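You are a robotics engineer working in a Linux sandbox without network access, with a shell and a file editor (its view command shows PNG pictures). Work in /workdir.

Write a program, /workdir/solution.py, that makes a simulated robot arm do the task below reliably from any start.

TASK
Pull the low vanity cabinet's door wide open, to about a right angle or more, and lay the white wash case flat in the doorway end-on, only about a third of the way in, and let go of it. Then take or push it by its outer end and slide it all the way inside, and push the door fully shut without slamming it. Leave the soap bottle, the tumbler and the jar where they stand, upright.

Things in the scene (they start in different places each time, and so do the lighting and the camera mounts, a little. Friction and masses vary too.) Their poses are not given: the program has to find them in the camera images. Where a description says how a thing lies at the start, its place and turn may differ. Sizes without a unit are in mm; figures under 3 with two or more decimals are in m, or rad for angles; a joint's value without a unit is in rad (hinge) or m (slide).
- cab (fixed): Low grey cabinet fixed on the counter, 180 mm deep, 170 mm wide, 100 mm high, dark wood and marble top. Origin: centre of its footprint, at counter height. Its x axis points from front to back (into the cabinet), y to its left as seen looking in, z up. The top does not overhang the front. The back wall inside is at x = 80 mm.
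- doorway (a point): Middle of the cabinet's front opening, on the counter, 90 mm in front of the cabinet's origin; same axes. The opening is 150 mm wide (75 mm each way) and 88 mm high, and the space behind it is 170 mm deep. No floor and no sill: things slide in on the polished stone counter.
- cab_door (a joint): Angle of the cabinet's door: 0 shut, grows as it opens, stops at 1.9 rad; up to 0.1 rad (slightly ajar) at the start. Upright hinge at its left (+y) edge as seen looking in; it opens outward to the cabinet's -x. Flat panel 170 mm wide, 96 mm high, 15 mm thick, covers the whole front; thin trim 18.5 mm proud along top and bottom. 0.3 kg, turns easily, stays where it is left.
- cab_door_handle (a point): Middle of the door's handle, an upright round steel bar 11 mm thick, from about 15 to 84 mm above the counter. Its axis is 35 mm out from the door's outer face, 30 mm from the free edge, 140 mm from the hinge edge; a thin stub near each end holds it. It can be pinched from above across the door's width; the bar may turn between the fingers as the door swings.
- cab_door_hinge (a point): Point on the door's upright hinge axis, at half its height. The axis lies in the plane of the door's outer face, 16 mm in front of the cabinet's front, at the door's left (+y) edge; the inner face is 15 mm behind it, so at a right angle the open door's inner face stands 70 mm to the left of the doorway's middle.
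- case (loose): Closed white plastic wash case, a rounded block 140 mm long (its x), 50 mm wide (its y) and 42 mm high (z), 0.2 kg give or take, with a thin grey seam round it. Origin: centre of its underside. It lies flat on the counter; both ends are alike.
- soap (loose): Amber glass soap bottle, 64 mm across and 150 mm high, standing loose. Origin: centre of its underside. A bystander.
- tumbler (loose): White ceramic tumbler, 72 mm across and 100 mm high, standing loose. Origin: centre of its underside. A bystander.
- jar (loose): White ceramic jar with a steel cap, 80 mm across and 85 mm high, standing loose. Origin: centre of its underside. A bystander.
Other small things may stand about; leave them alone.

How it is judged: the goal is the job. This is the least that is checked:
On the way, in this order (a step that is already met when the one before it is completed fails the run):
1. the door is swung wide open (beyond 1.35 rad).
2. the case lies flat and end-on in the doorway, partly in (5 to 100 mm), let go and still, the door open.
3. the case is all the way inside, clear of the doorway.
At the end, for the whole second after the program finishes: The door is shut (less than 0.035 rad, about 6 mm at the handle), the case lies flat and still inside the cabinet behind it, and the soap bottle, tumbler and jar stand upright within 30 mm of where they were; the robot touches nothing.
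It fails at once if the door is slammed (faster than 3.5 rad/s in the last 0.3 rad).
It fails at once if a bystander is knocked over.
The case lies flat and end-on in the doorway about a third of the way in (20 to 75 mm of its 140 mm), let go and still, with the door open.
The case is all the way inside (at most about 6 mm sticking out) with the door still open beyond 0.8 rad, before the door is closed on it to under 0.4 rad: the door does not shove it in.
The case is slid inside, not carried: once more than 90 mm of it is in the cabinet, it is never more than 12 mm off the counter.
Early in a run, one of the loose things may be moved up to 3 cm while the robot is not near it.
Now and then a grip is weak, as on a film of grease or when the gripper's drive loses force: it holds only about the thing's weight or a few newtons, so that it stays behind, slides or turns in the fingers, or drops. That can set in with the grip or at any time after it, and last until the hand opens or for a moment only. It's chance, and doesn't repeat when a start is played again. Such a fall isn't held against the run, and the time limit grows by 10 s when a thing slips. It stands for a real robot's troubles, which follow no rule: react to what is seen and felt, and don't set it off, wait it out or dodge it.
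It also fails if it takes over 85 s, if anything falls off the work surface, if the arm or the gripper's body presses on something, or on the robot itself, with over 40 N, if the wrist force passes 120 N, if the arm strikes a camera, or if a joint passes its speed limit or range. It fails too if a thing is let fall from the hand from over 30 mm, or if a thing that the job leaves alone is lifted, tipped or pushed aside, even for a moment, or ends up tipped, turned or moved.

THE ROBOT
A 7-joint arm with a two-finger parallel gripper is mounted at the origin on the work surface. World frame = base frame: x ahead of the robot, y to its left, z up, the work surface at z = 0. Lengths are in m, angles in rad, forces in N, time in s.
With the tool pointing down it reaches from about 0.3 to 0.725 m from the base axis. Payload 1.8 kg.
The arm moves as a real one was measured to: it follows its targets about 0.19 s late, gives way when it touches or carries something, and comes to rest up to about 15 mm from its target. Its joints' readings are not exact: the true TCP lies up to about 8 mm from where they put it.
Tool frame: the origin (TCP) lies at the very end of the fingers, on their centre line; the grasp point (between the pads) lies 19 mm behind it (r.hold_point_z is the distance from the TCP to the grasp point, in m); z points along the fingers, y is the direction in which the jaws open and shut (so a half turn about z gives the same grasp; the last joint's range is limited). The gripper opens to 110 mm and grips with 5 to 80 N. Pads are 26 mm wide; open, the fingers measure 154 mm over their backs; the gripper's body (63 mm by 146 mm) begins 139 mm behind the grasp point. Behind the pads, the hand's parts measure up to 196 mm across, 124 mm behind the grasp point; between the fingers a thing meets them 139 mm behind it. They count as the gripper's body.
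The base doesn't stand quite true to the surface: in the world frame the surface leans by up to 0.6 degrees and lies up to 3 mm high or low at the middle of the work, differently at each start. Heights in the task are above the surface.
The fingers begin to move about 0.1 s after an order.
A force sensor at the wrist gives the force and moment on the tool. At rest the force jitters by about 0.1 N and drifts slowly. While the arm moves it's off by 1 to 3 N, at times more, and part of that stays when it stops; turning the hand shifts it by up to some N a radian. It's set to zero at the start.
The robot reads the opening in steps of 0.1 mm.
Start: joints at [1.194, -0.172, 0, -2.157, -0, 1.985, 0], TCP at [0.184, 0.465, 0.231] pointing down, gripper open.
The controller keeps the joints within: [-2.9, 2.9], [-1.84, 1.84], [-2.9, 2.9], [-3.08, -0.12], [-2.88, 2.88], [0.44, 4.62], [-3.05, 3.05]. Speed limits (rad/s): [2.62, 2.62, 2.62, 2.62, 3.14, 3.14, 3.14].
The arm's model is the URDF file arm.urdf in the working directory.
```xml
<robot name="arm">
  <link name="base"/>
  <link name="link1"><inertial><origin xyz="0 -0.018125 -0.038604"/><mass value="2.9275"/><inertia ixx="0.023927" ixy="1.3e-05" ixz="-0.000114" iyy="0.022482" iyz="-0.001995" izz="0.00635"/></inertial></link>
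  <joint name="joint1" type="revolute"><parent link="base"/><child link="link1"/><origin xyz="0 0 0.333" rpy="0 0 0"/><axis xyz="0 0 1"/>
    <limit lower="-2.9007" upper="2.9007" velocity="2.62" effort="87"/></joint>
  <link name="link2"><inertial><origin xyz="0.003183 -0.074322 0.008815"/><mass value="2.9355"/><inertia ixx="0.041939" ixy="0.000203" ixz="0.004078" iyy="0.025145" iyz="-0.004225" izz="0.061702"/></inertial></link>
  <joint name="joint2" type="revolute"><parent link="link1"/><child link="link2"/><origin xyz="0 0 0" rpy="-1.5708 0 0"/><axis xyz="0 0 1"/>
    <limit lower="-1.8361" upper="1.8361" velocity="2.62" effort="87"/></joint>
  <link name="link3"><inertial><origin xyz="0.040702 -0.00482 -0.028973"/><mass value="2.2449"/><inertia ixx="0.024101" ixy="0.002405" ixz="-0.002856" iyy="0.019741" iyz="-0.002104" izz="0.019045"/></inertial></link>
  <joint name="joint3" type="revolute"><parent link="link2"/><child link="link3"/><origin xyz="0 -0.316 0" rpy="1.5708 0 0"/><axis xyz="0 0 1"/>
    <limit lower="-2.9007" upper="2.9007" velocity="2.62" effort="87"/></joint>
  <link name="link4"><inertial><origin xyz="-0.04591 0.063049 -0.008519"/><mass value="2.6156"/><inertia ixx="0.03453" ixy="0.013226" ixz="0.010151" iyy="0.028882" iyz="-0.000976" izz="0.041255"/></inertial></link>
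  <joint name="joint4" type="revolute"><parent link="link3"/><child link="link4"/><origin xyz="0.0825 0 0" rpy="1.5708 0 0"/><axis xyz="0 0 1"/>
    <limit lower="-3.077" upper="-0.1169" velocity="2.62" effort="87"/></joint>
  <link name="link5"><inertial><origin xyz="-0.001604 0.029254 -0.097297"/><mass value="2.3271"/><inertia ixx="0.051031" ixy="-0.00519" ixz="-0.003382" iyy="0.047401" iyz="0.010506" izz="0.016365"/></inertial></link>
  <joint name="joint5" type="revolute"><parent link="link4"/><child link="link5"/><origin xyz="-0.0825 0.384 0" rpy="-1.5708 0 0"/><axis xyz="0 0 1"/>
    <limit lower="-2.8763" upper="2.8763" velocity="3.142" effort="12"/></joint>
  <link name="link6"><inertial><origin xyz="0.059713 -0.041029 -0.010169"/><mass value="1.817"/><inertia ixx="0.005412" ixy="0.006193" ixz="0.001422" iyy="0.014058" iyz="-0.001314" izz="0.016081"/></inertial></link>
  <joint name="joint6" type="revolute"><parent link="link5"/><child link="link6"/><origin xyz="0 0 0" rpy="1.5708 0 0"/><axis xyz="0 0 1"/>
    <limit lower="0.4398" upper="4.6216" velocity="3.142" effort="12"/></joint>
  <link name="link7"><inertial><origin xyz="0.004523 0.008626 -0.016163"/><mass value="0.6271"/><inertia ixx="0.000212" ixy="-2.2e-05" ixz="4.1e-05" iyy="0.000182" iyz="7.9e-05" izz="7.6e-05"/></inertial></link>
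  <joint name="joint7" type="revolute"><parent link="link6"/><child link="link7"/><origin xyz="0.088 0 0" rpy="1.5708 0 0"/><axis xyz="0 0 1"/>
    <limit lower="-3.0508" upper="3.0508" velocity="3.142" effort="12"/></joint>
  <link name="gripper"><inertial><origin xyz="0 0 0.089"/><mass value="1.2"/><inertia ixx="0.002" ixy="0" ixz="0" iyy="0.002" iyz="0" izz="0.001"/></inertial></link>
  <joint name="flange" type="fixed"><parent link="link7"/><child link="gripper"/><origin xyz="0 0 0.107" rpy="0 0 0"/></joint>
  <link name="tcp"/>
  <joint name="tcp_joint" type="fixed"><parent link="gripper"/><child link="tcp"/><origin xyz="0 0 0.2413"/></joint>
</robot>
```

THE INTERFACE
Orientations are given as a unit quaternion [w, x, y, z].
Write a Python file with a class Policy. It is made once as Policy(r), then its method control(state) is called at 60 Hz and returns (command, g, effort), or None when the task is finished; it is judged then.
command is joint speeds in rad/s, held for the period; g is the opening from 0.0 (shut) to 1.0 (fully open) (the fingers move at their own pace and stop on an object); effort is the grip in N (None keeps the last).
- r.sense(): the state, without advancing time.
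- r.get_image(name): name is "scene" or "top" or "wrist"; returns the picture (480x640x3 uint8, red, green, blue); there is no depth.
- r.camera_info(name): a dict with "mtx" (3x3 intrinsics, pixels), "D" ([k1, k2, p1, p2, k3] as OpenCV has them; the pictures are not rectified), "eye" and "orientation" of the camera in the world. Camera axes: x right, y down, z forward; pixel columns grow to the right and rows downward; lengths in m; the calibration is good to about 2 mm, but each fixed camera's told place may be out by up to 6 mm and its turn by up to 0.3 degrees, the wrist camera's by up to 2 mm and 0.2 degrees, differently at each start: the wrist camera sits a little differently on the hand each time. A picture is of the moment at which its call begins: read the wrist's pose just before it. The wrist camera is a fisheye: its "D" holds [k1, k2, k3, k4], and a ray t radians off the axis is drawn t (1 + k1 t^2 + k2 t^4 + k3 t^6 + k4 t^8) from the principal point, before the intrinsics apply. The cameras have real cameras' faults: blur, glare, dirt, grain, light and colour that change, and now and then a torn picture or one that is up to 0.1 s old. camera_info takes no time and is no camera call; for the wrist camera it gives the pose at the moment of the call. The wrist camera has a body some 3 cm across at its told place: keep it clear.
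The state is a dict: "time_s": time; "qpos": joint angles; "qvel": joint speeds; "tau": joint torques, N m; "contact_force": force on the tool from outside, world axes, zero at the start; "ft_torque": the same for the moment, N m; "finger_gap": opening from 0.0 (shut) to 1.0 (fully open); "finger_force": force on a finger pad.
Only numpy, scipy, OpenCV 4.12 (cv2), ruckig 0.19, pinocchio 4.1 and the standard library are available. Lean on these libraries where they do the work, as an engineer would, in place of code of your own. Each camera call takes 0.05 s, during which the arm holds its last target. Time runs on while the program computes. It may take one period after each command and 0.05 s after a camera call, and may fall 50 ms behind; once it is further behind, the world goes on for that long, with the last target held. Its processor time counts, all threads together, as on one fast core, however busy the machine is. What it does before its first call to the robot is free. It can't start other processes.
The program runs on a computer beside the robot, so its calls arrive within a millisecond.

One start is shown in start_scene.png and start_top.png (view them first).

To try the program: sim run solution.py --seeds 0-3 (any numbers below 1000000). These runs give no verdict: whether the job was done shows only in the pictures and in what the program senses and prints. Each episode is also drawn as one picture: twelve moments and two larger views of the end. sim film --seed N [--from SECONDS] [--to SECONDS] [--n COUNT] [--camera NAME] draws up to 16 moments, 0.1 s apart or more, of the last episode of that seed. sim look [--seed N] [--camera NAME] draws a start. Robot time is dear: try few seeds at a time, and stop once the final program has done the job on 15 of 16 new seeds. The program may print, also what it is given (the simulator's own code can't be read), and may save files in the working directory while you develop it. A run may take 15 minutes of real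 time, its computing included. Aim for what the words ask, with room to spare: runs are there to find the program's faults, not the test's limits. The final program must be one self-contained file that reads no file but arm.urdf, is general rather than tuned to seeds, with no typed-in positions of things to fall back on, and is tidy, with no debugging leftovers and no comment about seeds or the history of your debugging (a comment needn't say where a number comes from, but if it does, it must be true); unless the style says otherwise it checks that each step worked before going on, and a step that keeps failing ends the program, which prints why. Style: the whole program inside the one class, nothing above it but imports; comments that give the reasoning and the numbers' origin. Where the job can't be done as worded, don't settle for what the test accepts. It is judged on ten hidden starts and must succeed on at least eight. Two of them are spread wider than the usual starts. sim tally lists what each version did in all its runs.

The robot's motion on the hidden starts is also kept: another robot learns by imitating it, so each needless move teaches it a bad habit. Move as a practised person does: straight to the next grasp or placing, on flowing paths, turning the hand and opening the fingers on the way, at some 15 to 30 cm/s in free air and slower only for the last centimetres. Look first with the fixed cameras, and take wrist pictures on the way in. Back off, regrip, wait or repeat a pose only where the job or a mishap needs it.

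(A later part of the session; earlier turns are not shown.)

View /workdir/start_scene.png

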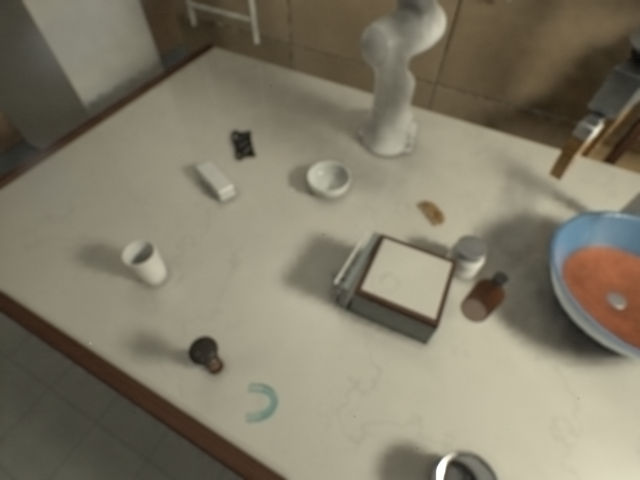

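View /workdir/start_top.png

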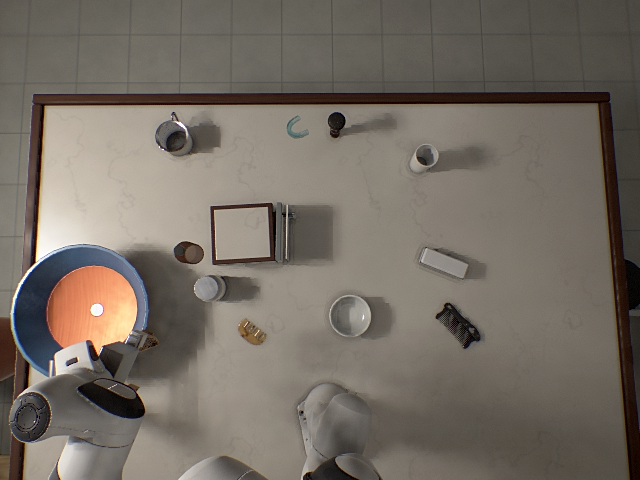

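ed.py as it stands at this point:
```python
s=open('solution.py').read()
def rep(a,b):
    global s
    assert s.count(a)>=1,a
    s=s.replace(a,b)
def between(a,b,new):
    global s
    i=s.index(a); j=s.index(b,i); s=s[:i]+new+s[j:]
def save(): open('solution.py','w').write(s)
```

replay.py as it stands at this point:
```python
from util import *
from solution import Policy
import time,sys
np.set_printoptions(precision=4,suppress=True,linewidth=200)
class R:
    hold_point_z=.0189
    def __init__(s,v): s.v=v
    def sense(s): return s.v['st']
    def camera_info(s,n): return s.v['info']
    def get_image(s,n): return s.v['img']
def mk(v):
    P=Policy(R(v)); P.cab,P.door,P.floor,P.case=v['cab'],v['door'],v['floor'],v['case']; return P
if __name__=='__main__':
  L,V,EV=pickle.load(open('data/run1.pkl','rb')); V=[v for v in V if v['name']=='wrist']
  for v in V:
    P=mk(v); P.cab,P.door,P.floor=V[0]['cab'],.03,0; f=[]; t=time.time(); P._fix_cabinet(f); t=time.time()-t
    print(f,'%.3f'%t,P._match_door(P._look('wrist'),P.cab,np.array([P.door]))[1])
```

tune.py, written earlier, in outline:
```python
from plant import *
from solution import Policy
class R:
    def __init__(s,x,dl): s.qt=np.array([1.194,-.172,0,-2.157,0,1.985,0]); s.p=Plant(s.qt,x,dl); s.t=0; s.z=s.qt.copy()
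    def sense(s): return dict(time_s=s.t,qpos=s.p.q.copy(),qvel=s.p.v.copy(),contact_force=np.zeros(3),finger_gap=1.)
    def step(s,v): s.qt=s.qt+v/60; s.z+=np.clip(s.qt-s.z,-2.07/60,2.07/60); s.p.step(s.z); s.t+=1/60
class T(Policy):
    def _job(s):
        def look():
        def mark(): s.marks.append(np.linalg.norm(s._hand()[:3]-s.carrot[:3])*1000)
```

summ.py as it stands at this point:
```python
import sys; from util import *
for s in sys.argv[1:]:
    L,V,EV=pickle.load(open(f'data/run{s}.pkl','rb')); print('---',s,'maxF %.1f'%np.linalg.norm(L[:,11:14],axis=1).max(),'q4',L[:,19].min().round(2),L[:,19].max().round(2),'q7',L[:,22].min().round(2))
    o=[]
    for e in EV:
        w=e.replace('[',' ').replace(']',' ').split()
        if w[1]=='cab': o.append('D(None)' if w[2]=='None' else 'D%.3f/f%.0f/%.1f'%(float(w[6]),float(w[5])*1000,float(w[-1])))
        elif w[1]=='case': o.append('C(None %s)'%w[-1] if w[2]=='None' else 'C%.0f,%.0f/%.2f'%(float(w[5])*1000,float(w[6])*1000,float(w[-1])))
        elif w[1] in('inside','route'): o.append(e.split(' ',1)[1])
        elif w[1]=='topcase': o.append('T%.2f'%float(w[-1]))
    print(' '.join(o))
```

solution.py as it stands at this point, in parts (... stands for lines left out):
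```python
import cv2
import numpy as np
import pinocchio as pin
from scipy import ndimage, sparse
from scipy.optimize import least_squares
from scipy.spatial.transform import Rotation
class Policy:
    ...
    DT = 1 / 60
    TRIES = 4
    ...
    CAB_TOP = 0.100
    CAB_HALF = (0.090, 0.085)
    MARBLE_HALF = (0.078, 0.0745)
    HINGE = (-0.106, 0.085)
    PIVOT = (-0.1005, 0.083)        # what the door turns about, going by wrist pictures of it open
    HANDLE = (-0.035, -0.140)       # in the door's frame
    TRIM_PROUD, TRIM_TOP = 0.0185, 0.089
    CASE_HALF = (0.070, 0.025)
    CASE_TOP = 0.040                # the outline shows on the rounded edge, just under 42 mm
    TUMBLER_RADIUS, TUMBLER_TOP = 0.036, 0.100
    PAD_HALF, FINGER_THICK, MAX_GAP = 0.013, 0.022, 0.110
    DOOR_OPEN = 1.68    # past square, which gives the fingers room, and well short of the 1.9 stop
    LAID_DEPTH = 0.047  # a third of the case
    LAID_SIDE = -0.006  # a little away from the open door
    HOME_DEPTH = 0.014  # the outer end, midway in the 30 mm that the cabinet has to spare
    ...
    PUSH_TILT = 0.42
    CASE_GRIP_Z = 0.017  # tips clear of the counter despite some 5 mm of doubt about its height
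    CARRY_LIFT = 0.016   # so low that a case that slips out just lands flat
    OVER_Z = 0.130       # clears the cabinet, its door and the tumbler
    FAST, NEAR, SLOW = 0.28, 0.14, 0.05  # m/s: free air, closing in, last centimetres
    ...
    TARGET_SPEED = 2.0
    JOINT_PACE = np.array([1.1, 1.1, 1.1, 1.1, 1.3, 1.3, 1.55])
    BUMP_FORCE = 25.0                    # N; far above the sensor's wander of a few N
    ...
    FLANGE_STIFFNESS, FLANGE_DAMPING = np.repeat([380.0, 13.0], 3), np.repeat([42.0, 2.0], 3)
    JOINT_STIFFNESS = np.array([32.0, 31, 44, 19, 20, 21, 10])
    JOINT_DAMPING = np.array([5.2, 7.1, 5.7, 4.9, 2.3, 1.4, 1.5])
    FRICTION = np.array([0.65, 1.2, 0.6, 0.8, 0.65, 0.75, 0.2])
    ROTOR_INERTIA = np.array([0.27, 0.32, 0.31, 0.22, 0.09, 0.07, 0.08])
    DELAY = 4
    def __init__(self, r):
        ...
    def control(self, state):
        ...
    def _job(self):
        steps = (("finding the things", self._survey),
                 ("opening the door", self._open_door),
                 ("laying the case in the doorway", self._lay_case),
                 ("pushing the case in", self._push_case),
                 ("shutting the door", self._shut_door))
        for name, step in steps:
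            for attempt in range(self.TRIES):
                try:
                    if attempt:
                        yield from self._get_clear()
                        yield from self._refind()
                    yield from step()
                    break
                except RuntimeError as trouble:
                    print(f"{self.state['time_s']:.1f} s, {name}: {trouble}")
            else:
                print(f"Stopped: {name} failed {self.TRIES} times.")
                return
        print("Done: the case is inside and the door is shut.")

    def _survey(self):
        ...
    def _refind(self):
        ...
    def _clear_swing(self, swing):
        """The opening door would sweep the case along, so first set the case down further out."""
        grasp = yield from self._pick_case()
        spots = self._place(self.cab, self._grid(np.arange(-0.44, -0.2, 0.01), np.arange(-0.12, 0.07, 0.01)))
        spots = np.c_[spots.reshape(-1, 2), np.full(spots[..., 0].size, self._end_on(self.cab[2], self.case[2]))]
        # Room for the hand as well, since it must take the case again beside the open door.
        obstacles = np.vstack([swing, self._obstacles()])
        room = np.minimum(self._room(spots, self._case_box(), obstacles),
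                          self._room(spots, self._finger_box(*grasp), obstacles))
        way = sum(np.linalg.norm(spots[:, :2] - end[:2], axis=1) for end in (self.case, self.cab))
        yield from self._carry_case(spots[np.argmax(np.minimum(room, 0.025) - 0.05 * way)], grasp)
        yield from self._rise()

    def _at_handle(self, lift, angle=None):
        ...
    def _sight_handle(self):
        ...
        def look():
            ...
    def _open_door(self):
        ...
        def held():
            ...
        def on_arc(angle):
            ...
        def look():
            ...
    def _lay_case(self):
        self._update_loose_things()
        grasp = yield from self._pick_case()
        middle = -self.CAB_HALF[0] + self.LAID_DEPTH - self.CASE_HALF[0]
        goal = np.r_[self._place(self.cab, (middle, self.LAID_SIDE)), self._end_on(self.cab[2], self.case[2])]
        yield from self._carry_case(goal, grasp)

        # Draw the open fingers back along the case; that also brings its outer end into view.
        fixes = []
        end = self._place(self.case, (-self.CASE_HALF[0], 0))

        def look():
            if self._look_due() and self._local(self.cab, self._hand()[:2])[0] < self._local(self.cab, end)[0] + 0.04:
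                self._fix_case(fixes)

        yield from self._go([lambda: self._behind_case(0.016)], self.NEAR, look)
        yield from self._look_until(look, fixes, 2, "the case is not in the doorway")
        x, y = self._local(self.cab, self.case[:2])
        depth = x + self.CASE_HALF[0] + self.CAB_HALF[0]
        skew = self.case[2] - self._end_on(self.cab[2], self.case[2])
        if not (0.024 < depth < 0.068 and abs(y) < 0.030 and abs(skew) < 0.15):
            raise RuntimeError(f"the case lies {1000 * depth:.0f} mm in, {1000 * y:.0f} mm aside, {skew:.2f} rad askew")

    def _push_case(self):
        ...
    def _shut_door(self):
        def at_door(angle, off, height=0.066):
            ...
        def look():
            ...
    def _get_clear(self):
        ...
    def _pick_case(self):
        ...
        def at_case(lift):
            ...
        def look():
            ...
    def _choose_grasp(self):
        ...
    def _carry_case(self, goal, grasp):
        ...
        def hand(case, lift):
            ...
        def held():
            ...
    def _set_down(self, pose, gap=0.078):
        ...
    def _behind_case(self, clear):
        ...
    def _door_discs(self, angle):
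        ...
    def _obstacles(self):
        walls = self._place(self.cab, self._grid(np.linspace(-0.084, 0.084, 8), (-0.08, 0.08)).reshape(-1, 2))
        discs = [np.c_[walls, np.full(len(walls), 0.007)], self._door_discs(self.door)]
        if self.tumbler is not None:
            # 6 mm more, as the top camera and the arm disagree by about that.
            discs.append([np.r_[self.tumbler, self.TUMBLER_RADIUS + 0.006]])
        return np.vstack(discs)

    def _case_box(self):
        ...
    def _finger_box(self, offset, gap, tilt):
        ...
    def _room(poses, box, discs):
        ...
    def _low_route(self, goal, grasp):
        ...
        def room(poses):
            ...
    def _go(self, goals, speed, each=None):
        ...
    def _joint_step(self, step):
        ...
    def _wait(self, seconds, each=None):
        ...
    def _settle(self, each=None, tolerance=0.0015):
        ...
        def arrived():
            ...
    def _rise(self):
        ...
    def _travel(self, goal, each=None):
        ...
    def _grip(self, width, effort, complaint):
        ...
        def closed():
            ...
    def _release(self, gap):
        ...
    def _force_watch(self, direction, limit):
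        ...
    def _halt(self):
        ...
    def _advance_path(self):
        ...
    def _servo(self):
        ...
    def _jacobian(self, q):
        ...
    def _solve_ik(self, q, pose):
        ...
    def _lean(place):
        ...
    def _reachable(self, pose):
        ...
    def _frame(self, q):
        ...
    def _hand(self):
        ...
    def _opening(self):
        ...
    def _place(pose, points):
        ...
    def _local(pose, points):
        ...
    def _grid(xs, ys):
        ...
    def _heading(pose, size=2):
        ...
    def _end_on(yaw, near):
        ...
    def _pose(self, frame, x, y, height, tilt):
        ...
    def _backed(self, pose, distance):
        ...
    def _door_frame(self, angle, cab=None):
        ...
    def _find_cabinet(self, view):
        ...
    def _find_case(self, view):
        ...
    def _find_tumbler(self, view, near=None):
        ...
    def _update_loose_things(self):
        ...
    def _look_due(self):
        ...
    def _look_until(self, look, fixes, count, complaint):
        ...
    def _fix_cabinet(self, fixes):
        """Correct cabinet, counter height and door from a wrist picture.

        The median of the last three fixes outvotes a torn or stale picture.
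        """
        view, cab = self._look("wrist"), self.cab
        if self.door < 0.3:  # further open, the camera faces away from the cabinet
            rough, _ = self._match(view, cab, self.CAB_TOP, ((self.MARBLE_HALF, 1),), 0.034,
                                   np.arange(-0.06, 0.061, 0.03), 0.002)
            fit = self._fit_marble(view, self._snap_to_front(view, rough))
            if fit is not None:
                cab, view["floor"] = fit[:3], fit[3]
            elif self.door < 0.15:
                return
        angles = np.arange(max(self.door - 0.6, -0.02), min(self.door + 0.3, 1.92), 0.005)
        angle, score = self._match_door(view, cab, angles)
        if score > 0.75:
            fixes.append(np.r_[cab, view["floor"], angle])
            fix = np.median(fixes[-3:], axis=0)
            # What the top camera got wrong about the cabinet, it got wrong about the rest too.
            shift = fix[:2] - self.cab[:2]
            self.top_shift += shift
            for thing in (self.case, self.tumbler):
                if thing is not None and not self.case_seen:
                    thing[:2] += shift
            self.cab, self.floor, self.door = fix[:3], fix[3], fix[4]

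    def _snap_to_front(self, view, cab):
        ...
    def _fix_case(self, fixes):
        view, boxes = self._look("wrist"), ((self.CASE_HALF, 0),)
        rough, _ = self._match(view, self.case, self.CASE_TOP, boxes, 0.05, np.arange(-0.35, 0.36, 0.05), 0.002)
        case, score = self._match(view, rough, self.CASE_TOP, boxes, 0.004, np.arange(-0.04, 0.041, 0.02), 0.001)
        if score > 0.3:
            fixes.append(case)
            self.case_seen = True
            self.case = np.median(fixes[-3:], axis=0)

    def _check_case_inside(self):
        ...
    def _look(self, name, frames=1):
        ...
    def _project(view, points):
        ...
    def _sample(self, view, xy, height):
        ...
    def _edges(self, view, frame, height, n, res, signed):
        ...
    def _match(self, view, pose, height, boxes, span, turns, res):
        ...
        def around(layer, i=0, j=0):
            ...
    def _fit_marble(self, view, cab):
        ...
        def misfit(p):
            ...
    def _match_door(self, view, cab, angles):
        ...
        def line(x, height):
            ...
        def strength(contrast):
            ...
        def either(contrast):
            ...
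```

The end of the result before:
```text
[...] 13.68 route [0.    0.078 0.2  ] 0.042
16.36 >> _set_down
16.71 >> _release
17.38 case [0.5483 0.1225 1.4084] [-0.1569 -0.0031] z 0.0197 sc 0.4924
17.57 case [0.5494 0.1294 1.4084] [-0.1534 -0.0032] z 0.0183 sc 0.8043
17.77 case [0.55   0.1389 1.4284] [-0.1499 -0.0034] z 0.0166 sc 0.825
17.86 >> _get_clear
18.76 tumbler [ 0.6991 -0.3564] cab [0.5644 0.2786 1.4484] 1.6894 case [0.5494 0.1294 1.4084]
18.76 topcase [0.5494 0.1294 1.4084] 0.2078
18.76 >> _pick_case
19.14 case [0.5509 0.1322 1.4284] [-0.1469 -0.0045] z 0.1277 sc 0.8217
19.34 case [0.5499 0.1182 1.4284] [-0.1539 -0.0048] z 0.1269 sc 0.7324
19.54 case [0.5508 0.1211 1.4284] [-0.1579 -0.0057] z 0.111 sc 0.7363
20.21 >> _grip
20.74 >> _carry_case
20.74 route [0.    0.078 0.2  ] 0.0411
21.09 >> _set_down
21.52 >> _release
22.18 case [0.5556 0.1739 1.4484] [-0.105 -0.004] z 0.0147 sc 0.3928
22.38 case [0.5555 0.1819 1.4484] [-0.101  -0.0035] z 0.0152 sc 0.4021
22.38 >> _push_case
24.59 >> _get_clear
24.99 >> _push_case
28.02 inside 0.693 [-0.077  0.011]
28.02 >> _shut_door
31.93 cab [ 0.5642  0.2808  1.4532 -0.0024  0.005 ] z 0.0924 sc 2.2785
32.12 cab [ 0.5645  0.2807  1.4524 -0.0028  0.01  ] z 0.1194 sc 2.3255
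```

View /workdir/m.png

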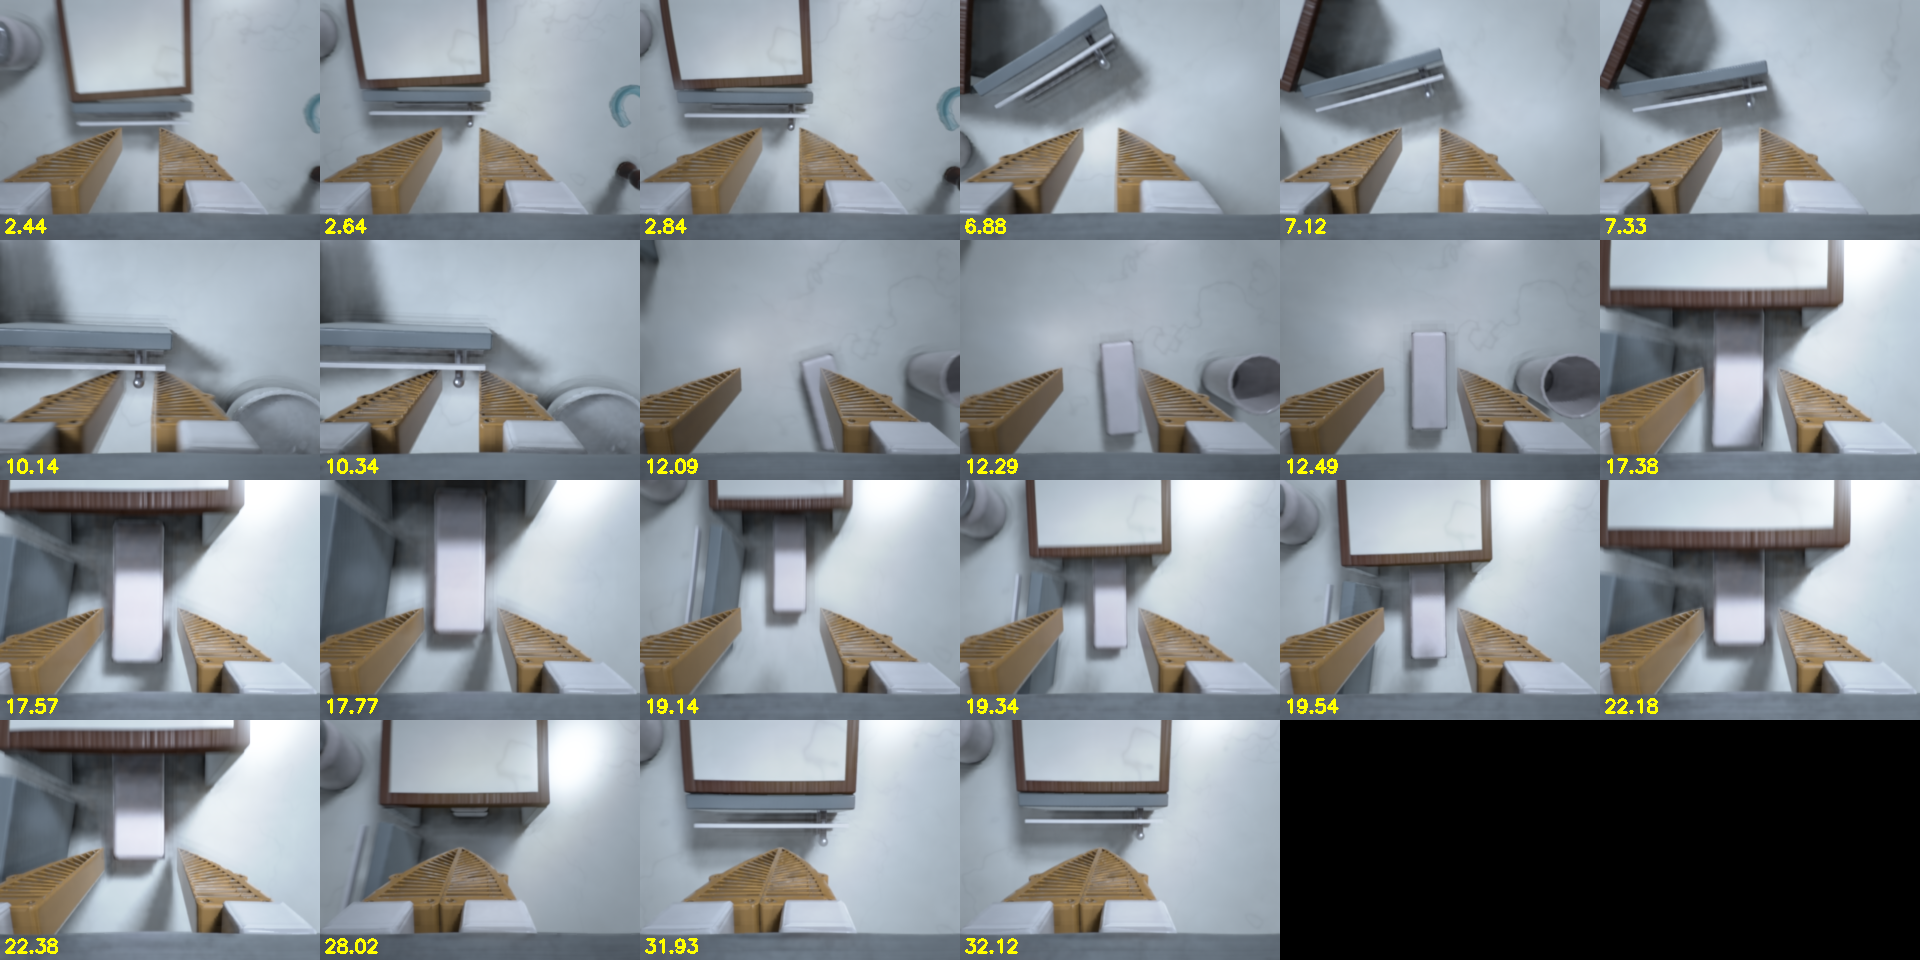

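```bash
cd /workdir; python3 - <<'E'
from ed import *
rep("max(self.door - 0.6, -0.02)","max(self.door - 0.8, -0.02)")
rep('''        if score > 0.3:
            fixes.append(case)''','''        if self.tumbler is not None:
            self._find_tumbler(view, near=self.tumbler)
        if score > 0.3:
            fixes.append(case)''')
save()
E
cat > t4.py <<'E'
from replay import *
for s in (9,15,13,3,12,14,6,8):
  L,V,EV=pickle.load(open(f'data/run{s}.pkl','rb'))
  e=[x for x in EV if 'tumbler' in x][-1]; T=np.array(e.split('[')[1].split(']')[0].split(),float); o=[]
  for v in V:
    if v['name']=='wrist' and v['step']=='_pick_case':
        P=mk(v); P.tumbler=T.copy(); t=time.time(); P._fix_case([]); o.append(str(((P.tumbler-T)*1000).round())+'%.3f'%(time.time()-t))
    if s==15 and v['name']=='wrist' and 22<v['st']['time_s']<23:
        try: mk(v)._check_case_inside()
        except RuntimeError as e: print(e)
  print(s,*o)
E
OMP_NUM_THREADS=1 python3 t4.py
cat > wide.py <<'E'
from tune import *
import sys,io,contextlib
class RR(R):
    gap=.11; F=np.zeros(3)
    def sense(s): return dict(R.sense(s),finger_gap=s.gap/.11,finger_force=0.)
class W(Policy):
    def _look(s,*a,**k): s.last_look=s.state['time_s']
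    def _find_cabinet(s,v): s.cab,s.door=s.T[0].copy(),.05
    def _find_case(s,v): s.case=s.T[1].copy()
    def _find_tumbler(s,v,near=None): s.tumbler=s.T[2].copy()
    def _update_loose_things(s): return True
    def _fix_cabinet(s,f): s._look(); f.append(0)
    def _fix_case(s,f): s._look(); f.append(0)
    def _check_case_inside(s): pass
    def _grip(s,w,*a): s.r.w=w-.002; yield from Policy._grip(s,w,*a)
    def _release(s,g): s.r.w=0; yield from Policy._release(s,g)
    def _low_route(s,*a): o=Policy._low_route(s,*a); s.routes+='H' if o is None else 'L'; return o
def one(seed):
    g=np.random.default_rng(seed); r=RR(x,2); r.w=0; P=W(r); P.routes=''
    while 1:
        cab=g.uniform([.47,.03,1.2],[.70,.31,1.95]); case=g.uniform([.36,-.42,.3],[.64,-.15,2.8]); tum=g.uniform([.63,-.37],[.77,-.17])
        P.cab=cab; P.door=.05; P.tumbler=tum
        sw=np.vstack([P._door_discs(a) for a in np.linspace(0,1.9,20)])
        if P._room(case,P._case_box(),P._obstacles())>.015 and P._room(np.r_[tum,0],(0,0,0),sw)>.045 and np.hypot(*P._at_handle(0)[:2])<.76 and np.hypot(*case[:2])<.73: break
    P.T=cab,case,tum; Q=[];E=0;C=1;B=1; out=io.StringIO()
    with contextlib.redirect_stdout(out):
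      while (o:=P.control(r.sense())) is not None:
        r.step(o[0]); r.gap+=np.clip(max(o[1]*.11,r.w)-r.gap,-.005,.005); Q.append(r.p.q); h=P._hand()
        E=max(E,np.linalg.norm(P._frame(P.past[0]).translation-P._frame(r.p.q).translation))
        if h[2]<.105:
            lean=(.1-h[2])*np.tan(h[4])/2; box=(-lean,.013+abs(lean),r.gap/2+.003+.2*max(.1-h[2],0))
            C=min(C,P._room(h[[0,1,3]],box,np.array([[*tum,.036]])))
            if P.holding and h[2]<.11: C=min(C,P._room(P.case,P._case_box(),np.array([[*tum,.036]])))
    Q=np.array(Q)
    return '%d t%.0f %s err%.0f tum%.0f q4[%.2f %.2f] q7[%.2f %.2f] q6 %.2f'%(seed,r.t,P.routes,E*1000,C*1000,Q[:,3].min(),Q[:,3].max(),Q[:,6].min(),Q[:,6].max(),Q[:,5].max())+' '+str(cab.round(2).tolist())+str(case.round(2).tolist())+' '+out.getvalue().replace('Done: the case is inside and the door is shut.','').replace('\n','|')[:150]
if __name__=='__main__':
    from multiprocessing import Pool
    for l in Pool(4).map(one,range(int(sys.argv[1]))): print(l)
E
OMP_NUM_THREADS=1 python3 wide.py 80
```

```text
9 [5. 3.]0.016 [4. 3.]0.013 [4. 1.]0.013
the case still sticks out about 78 mm
the case still sticks out about 78 mm
15 [0. 0.]0.014 [0. 0.]0.013 [0. 0.]0.013 [0. 0.]0.013 [0. 0.]0.013 [0. 0.]0.013
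13 [0. 0.]0.013 [0. 0.]0.012 [0. 0.]0.012
3 [0. 0.]0.013 [0. 0.]0.013 [0. 0.]0.012
12 [0. 0.]0.012 [0. 0.]0.012 [0. 0.]0.012
14 [0. 0.]0.012 [0. 0.]0.012 [0. 0.]0.012
6 [0. 0.]0.013 [0. 0.]0.012 [0. 0.]0.012
8 [0. 0.]0.013 [0. 0.]0.012 [0. 0.]0.012
multiprocessing.pool.RemoteTraceback: 
"""
Traceback (most recent call last):
  File "/workdir/wide.py", line 27, in one
    while (o:=P.control(r.sense())) is not None:
              ~~~~~~~~~^^^^^^^^^^^
  File "/workdir/solution.py", line 93, in control
    next(self.job)
    ~~~~^^^^^^^^^^
  File "/workdir/solution.py", line 116, in _job
    yield from self._refind()
  File "/workdir/solution.py", line 140, in _refind
    self.door, _ = self._match_door(view, self.cab, np.arange(0, 1.92, 0.005))
                   ~~~~~~~~~~~~~~~~^^^^^^^^^^^^^^^^^^^^^^^^^^^^^^^^^^^^^^^^^^^
  File "/workdir/solution.py", line 996, in _match_door
    trim = [line(-0.0165, self.TRIM_TOP) - line(x, self.TRIM_TOP) for x in (-0.0115, -0.0225)]
            ~~~~^^^^^^^^^^^^^^^^^^^^^^^^
  File "/workdir/solution.py", line 988, in line
    return self._sample(view, self._place(frames, np.c_[np.full(24, x), along]), height)
           ~~~~~~~~~~~~^^^^^^^^^^^^^^^^^^^^^^^^^^^^^^^^^^^^^^^^^^^^^^^^^^^^^^^^^^^^^^^^^
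  File "/workdir/solution.py", line 878, in _sample
    points = np.dstack([xy, np.full(xy.shape[:2], view["floor"] + height)])
                                                  ~~~~^^^^^^^^^
TypeError: 'NoneType' object is not subscriptable
"""

The above exception was the direct cause of the following exception:

Traceback (most recent call last):
  File "/workdir/wide.py", line 38, in <module>
    for l in Pool(4).map(one,range(int(sys.argv[1]))): print(l)
             ~~~~~~~~~~~^^^^^^^^^^^^^^^^^^^^^^^^^^^^^
TypeError: 'NoneType' object is not subscriptable
```

```bash
cd /workdir; wc -l solution.py; grep -c "def " solution.py; grep -o "def [a-z_]*" solution.py | sort | uniq -d; sed -i 's/^    def _check_case_inside(s): pass/&\n    def _match_door(s,*a): return s.door,1/' wide.py; OMP_NUM_THREADS=1 python3 wide.py 80
```

```text
1003 solution.py
87
def held
def look
0 t21 L err6 tum110 q4[-2.89 -1.84] q7[-1.92 2.16] q6 2.92 [0.62, 0.11, 1.23][0.36, -0.2, 2.58] |
1 t21 L err7 tum41 q4[-2.69 -1.31] q7[-2.04 0.63] q6 2.60 [0.59, 0.3, 1.31][0.63, -0.34, 1.36] |
2 t21 L err6 tum46 q4[-2.47 -1.82] q7[-2.83 0.00] q6 2.46 [0.53, 0.11, 1.81][0.39, -0.26, 2.12] |
3 t20 L err6 tum64 q4[-2.59 -1.56] q7[-2.34 0.00] q6 2.48 [0.49, 0.1, 1.8][0.52, -0.39, 1.38] |
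4 t22 L err6 tum113 q4[-2.37 -1.31] q7[-1.64 2.23] q6 2.78 [0.69, 0.29, 1.33][0.53, -0.23, 2.66] |
5 t22 L err6 tum48 q4[-2.36 -1.33] q7[-2.27 0.13] q6 2.42 [0.66, 0.26, 1.59][0.44, -0.41, 1.26] |
6 t25 LL err7 tum132 q4[-2.57 -1.78] q7[-2.44 0.00] q6 2.47 [0.59, 0.13, 1.48][0.46, -0.15, 1.88] |
7 t23 L err6 tum29 q4[-2.54 -1.37] q7[-1.99 1.86] q6 2.83 [0.61, 0.28, 1.78][0.42, -0.34, 2.48] |
8 t20 L err7 tum55 q4[-2.74 -1.91] q7[-1.88 0.48] q6 2.57 [0.55, 0.31, 1.44][0.58, -0.19, 1.28] |
9 t22 H err6 tum26 q4[-2.29 -1.22] q7[-2.97 0.00] q6 2.37 [0.67, 0.11, 1.65][0.58, -0.23, 2.59] |
10 t21 L err6 tum81 q4[-2.42 -1.57] q7[-2.82 0.00] q6 2.44 [0.57, 0.3, 1.82][0.45, -0.26, 2.18] |
11 t22 L err7 tum87 q4[-2.75 -2.05] q7[-2.18 1.95] q6 2.85 [0.5, 0.17, 1.65][0.37, -0.38, 2.62] |
12 t21 L err6 tum220 q4[-2.85 -2.06] q7[-2.09 0.62] q6 2.64 [0.53, 0.3, 1.34][0.41, -0.33, 0.88] |
13 t22 L err6 tum73 q4[-2.33 -1.25] q7[-2.16 0.45] q6 2.43 [0.68, 0.31, 1.41][0.59, -0.4, 1.4] |
14 t21 H err6 tum43 q4[-2.27 -1.22] q7[-2.25 0.00] q6 2.36 [0.66, 0.13, 1.73][0.6, -0.25, 1.67] |
15 t21 L err6 tum168 q4[-2.64 -1.59] q7[-1.96 0.31] q6 2.60 [0.63, 0.26, 1.46][0.37, -0.27, 0.67] |
16 t19 L err7 tum156 q4[-2.71 -1.89] q7[-1.91 0.33] q6 2.68 [0.6, 0.15, 1.27][0.46, -0.25, 0.35] |
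17 t22 H err6 tum42 q4[-2.31 -1.27] q7[-2.18 0.00] q6 2.38 [0.66, 0.08, 1.62][0.46, -0.36, 1.26] |
18 t20 L err7 tum204 q4[-2.75 -1.93] q7[-2.40 0.32] q6 2.54 [0.56, 0.23, 1.41][0.38, -0.16, 1.71] |
19 t21 L err7 tum182 q4[-2.72 -1.88] q7[-2.91 0.48] q6 2.55 [0.57, 0.29, 1.41][0.38, -0.34, 2.1] |
20 t20 L err7 tum53 q4[-2.88 -2.13] q7[-1.99 0.31] q6 2.60 [0.53, 0.16, 1.29][0.51, -0.31, 0.48] |
21 t23 L err6 tum72 q4[-2.75 -1.26] q7[-2.03 1.78] q6 2.89 [0.65, 0.2, 1.73][0.38, -0.25, 2.75] |
22 t21 L err7 tum110 q4[-2.82 -2.05] q7[-2.04 2.13] q6 2.86 [0.55, 0.09, 1.27][0.54, -0.3, 2.77] |
23 t22 L err7 tum124 q4[-2.74 -1.74] q7[-1.81 2.23] q6 2.89 [0.63, 0.21, 1.3][0.39, -0.24, 2.43] |
24 t20 L err6 tum160 q4[-2.61 -1.88] q7[-2.42 0.00] q6 2.48 [0.55, 0.14, 1.63][0.5, -0.27, 1.72] |
25 t20 L err6 tum186 q4[-2.82 -1.87] q7[-2.20 0.00] q6 2.51 [0.51, 0.03, 1.36][0.46, -0.42, 0.78] |
26 t24 LL err7 tum75 q4[-2.75 -1.81] q7[-2.25 0.21] q6 2.53 [0.58, 0.1, 1.25][0.56, -0.2, 1.67] |
27 t21 L err6 tum66 q4[-2.59 -1.74] q7[-2.82 0.23] q6 2.48 [0.63, 0.12, 1.29][0.45, -0.17, 2.27] |
28 t19 L err7 tum112 q4[-2.62 -1.77] q7[-1.89 0.31] q6 2.58 [0.59, 0.25, 1.45][0.59, -0.2, 0.48] |
29 t20 L err7 tum119 q4[-2.85 -2.11] q7[-2.17 0.00] q6 2.55 [0.48, 0.17, 1.59][0.43, -0.39, 0.35] |
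30 t20 L err6 tum98 q4[-2.89 -1.81] q7[-2.91 0.31] q6 2.61 [0.52, 0.15, 1.27][0.53, -0.21, 2.47] |
31 t21 H err8 tum68 q4[-2.37 -1.18] q7[-2.13 0.00] q6 2.66 [0.68, 0.05, 1.7][0.49, -0.24, 0.4] |
32 t21 L err7 tum198 q4[-2.86 -2.11] q7[-2.07 2.13] q6 2.87 [0.51, 0.19, 1.48][0.45, -0.23, 2.73] |
33 t20 L err6 tum69 q4[-2.38 -1.59] q7[-2.20 0.00] q6 2.43 [0.57, 0.19, 1.88][0.43, -0.26, 1.2] |
34 t21 L err7 tum134 q4[-2.91 -1.60] q7[-2.84 0.53] q6 2.67 [0.47, 0.27, 1.38][0.54, -0.29, 2.27] |
35 t21 L err9 tum137 q4[-2.59 -1.16] q7[-1.97 0.00] q6 2.54 [0.66, 0.28, 1.81][0.41, -0.16, 1.19] |
36 t20 L err6 tum54 q4[-2.51 -1.88] q7[-2.30 0.00] q6 2.46 [0.51, 0.14, 1.87][0.47, -0.24, 1.58] |
37 t21 L err7 tum118 q4[-2.62 -1.61] q7[-2.18 0.51] q6 2.54 [0.63, 0.22, 1.25][0.56, -0.33, 1.43] |
38 t26 LL err7 tum59 q4[-2.36 -1.56] q7[-2.35 0.00] q6 2.69 [0.58, 0.1, 1.74][0.54, -0.17, 0.4] |
39 t21 L err7 tum106 q4[-2.74 -1.93] q7[-2.90 0.36] q6 2.55 [0.59, 0.18, 1.3][0.45, -0.26, 2.28] |
40 t23 L err7 tum52 q4[-2.80 -1.19] q7[-2.10 1.65] q6 2.91 [0.64, 0.22, 1.91][0.38, -0.23, 2.61] |
41 t20 L err6 tum30 q4[-2.40 -1.42] q7[-1.78 0.50] q6 2.45 [0.69, 0.25, 1.29][0.59, -0.19, 1.17] |
42 t24 H err6 tum85 q4[-2.25 -1.21] q7[-2.14 1.62] q6 2.62 [0.65, 0.15, 1.84][0.56, -0.39, 2.74] |
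43 t19 L err6 tum56 q4[-2.62 -1.80] q7[-1.97 0.16] q6 2.48 [0.62, 0.04, 1.22][0.59, -0.26, 0.86] |
44 t21 L err6 tum95 q4[-2.38 -1.25] q7[-2.95 0.00] q6 2.53 [0.63, 0.2, 1.92][0.48, -0.17, 2.62] |
45 t20 L err6 tum39 q4[-2.32 -1.40] q7[-2.77 0.00] q6 2.42 [0.6, 0.18, 1.77][0.59, -0.28, 2.25] |
46 t26 LL err7 tum-3 q4[-2.35 -1.36] q7[-2.13 0.00] q6 2.66 [0.68, 0.05, 1.4][0.53, -0.17, 0.51] |
47 t20 L err6 tum46 q4[-2.65 -1.47] q7[-1.91 0.15] q6 2.57 [0.64, 0.24, 1.55][0.39, -0.16, 1.1] |
48 t20 L err6 tum52 q4[-2.63 -1.63] q7[-2.93 0.00] q6 2.48 [0.56, 0.2, 1.59][0.55, -0.24, 2.46] |
49 t19 L err7 tum98 q4[-2.72 -1.93] q7[-2.02 0.12] q6 2.64 [0.55, 0.2, 1.49][0.53, -0.24, 0.33] |
50 t21 L err7 tum113 q4[-2.69 -1.85] q7[-2.03 0.74] q6 2.65 [0.6, 0.28, 1.21][0.53, -0.31, 1.23] |
51 t20 L err6 tum64 q4[-2.53 -1.36] q7[-1.90 0.11] q6 2.59 [0.69, 0.12, 1.39][0.42, -0.21, 0.84] |
52 t22 L err6 tum123 q4[-2.77 -1.61] q7[-2.01 1.95] q6 2.89 [0.61, 0.19, 1.59][0.36, -0.27, 2.72] |
53 t21 L err6 tum34 q4[-2.39 -1.23] q7[-2.58 0.32] q6 2.41 [0.7, 0.25, 1.42][0.44, -0.26, 1.87] |
54 t21 L err7 tum114 q4[-2.90 -1.54] q7[-2.28 0.40] q6 2.63 [0.52, 0.18, 1.26][0.52, -0.4, 1.44] |
55 t22 L err6 tum88 q4[-2.51 -1.49] q7[-2.87 0.47] q6 2.46 [0.66, 0.27, 1.36][0.42, -0.29, 2.18] |
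56 t42 L err324 tum20 q4[-2.31 -0.11] q7[-2.28 0.00] q6 2.46 [0.64, 0.03, 1.94][0.56, -0.27, 0.89] 13.4 s, opening the door: the wrist camera does not find the cabinet|23.0 s, opening the door: the wrist camera does not find the cabinet|32.6 s, open
57 t22 H err7 tum92 q4[-2.26 -1.33] q7[-2.15 0.00] q6 2.51 [0.63, 0.16, 1.83][0.46, -0.31, 0.69] |
58 t19 L err7 tum201 q4[-2.81 -2.00] q7[-1.87 0.49] q6 2.66 [0.54, 0.28, 1.38][0.42, -0.19, 0.65] |
59 t21 L err7 tum64 q4[-2.67 -1.82] q7[-2.02 0.57] q6 2.57 [0.61, 0.26, 1.29][0.47, -0.37, 0.7] |
60 t19 L err7 tum35 q4[-2.82 -1.54] q7[-2.21 0.05] q6 2.53 [0.54, 0.04, 1.24][0.64, -0.19, 1.68] |
61 t22 L err6 tum78 q4[-2.55 -1.76] q7[-2.05 1.95] q6 2.77 [0.56, 0.25, 1.7][0.56, -0.3, 2.79] |
62 t22 L err6 tum24 q4[-2.63 -1.43] q7[-2.05 1.82] q6 2.87 [0.61, 0.24, 1.79][0.44, -0.23, 2.62] |
63 t21 L err7 tum78 q4[-2.63 -1.77] q7[-2.04 0.59] q6 2.57 [0.6, 0.31, 1.35][0.5, -0.37, 0.73] |
64 t20 L err6 tum158 q4[-2.56 -1.50] q7[-1.75 0.43] q6 2.70 [0.69, 0.18, 1.25][0.45, -0.19, 0.51] |
65 t19 L err6 tum208 q4[-2.89 -2.16] q7[-2.42 0.06] q6 2.58 [0.48, 0.18, 1.48][0.42, -0.17, 1.79] |
66 t21 L err6 tum31 q4[-2.41 -1.48] q7[-2.84 0.00] q6 2.44 [0.58, 0.28, 1.79][0.51, -0.38, 2.13] |
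67 t25 LL err7 tum55 q4[-2.51 -1.80] q7[-2.33 0.00] q6 2.46 [0.57, 0.07, 1.59][0.44, -0.26, 1.38] |
68 t20 L err6 tum46 q4[-2.47 -1.62] q7[-2.50 0.01] q6 2.46 [0.58, 0.27, 1.71][0.54, -0.16, 2.03] |
69 t21 L err6 tum28 q4[-2.26 -1.46] q7[-2.88 0.00] q6 2.40 [0.6, 0.18, 1.85][0.57, -0.29, 2.34] |
70 t20 L err7 tum42 q4[-2.74 -1.59] q7[-2.01 0.28] q6 2.53 [0.56, 0.23, 1.44][0.63, -0.22, 1.45] |
71 t20 L err7 tum47 q4[-2.57 -1.81] q7[-2.20 0.00] q6 2.48 [0.53, 0.18, 1.77][0.54, -0.36, 0.41] |
72 t21 L err6 tum82 q4[-2.52 -1.46] q7[-2.00 0.00] q6 2.52 [0.66, 0.03, 1.37][0.39, -0.23, 1.08] |
73 t22 L err7 tum100 q4[-2.57 -1.59] q7[-2.90 0.53] q6 2.50 [0.66, 0.23, 1.26][0.39, -0.3, 2.16] |
74 t22 L err8 tum22 q4[-2.24 -0.91] q7[-2.41 0.00] q6 2.36 [0.68, 0.18, 1.71][0.55, -0.27, 1.61] |
75 t25 LL err7 tum36 q4[-2.56 -1.42] q7[-2.62 0.00] q6 2.47 [0.52, 0.07, 1.7][0.55, -0.17, 2.18] |
76 t22 L err8 tum34 q4[-2.20 -1.18] q7[-1.95 0.06] q6 2.39 [0.66, 0.31, 1.71][0.56, -0.4, 1.07] |
77 t21 L err6 tum137 q4[-2.48 -1.58] q7[-2.18 0.25] q6 2.46 [0.65, 0.18, 1.38][0.45, -0.33, 1.28] |
78 t21 L err6 tum14 q4[-2.60 -1.18] q7[-2.40 0.20] q6 2.48 [0.57, 0.29, 1.59][0.59, -0.32, 1.72] |
79 t20 L err7 tum122 q4[-2.83 -1.86] q7[-2.19 0.00] q6 2.53 [0.49, 0.2, 1.58][0.53, -0.39, 0.4] |
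```

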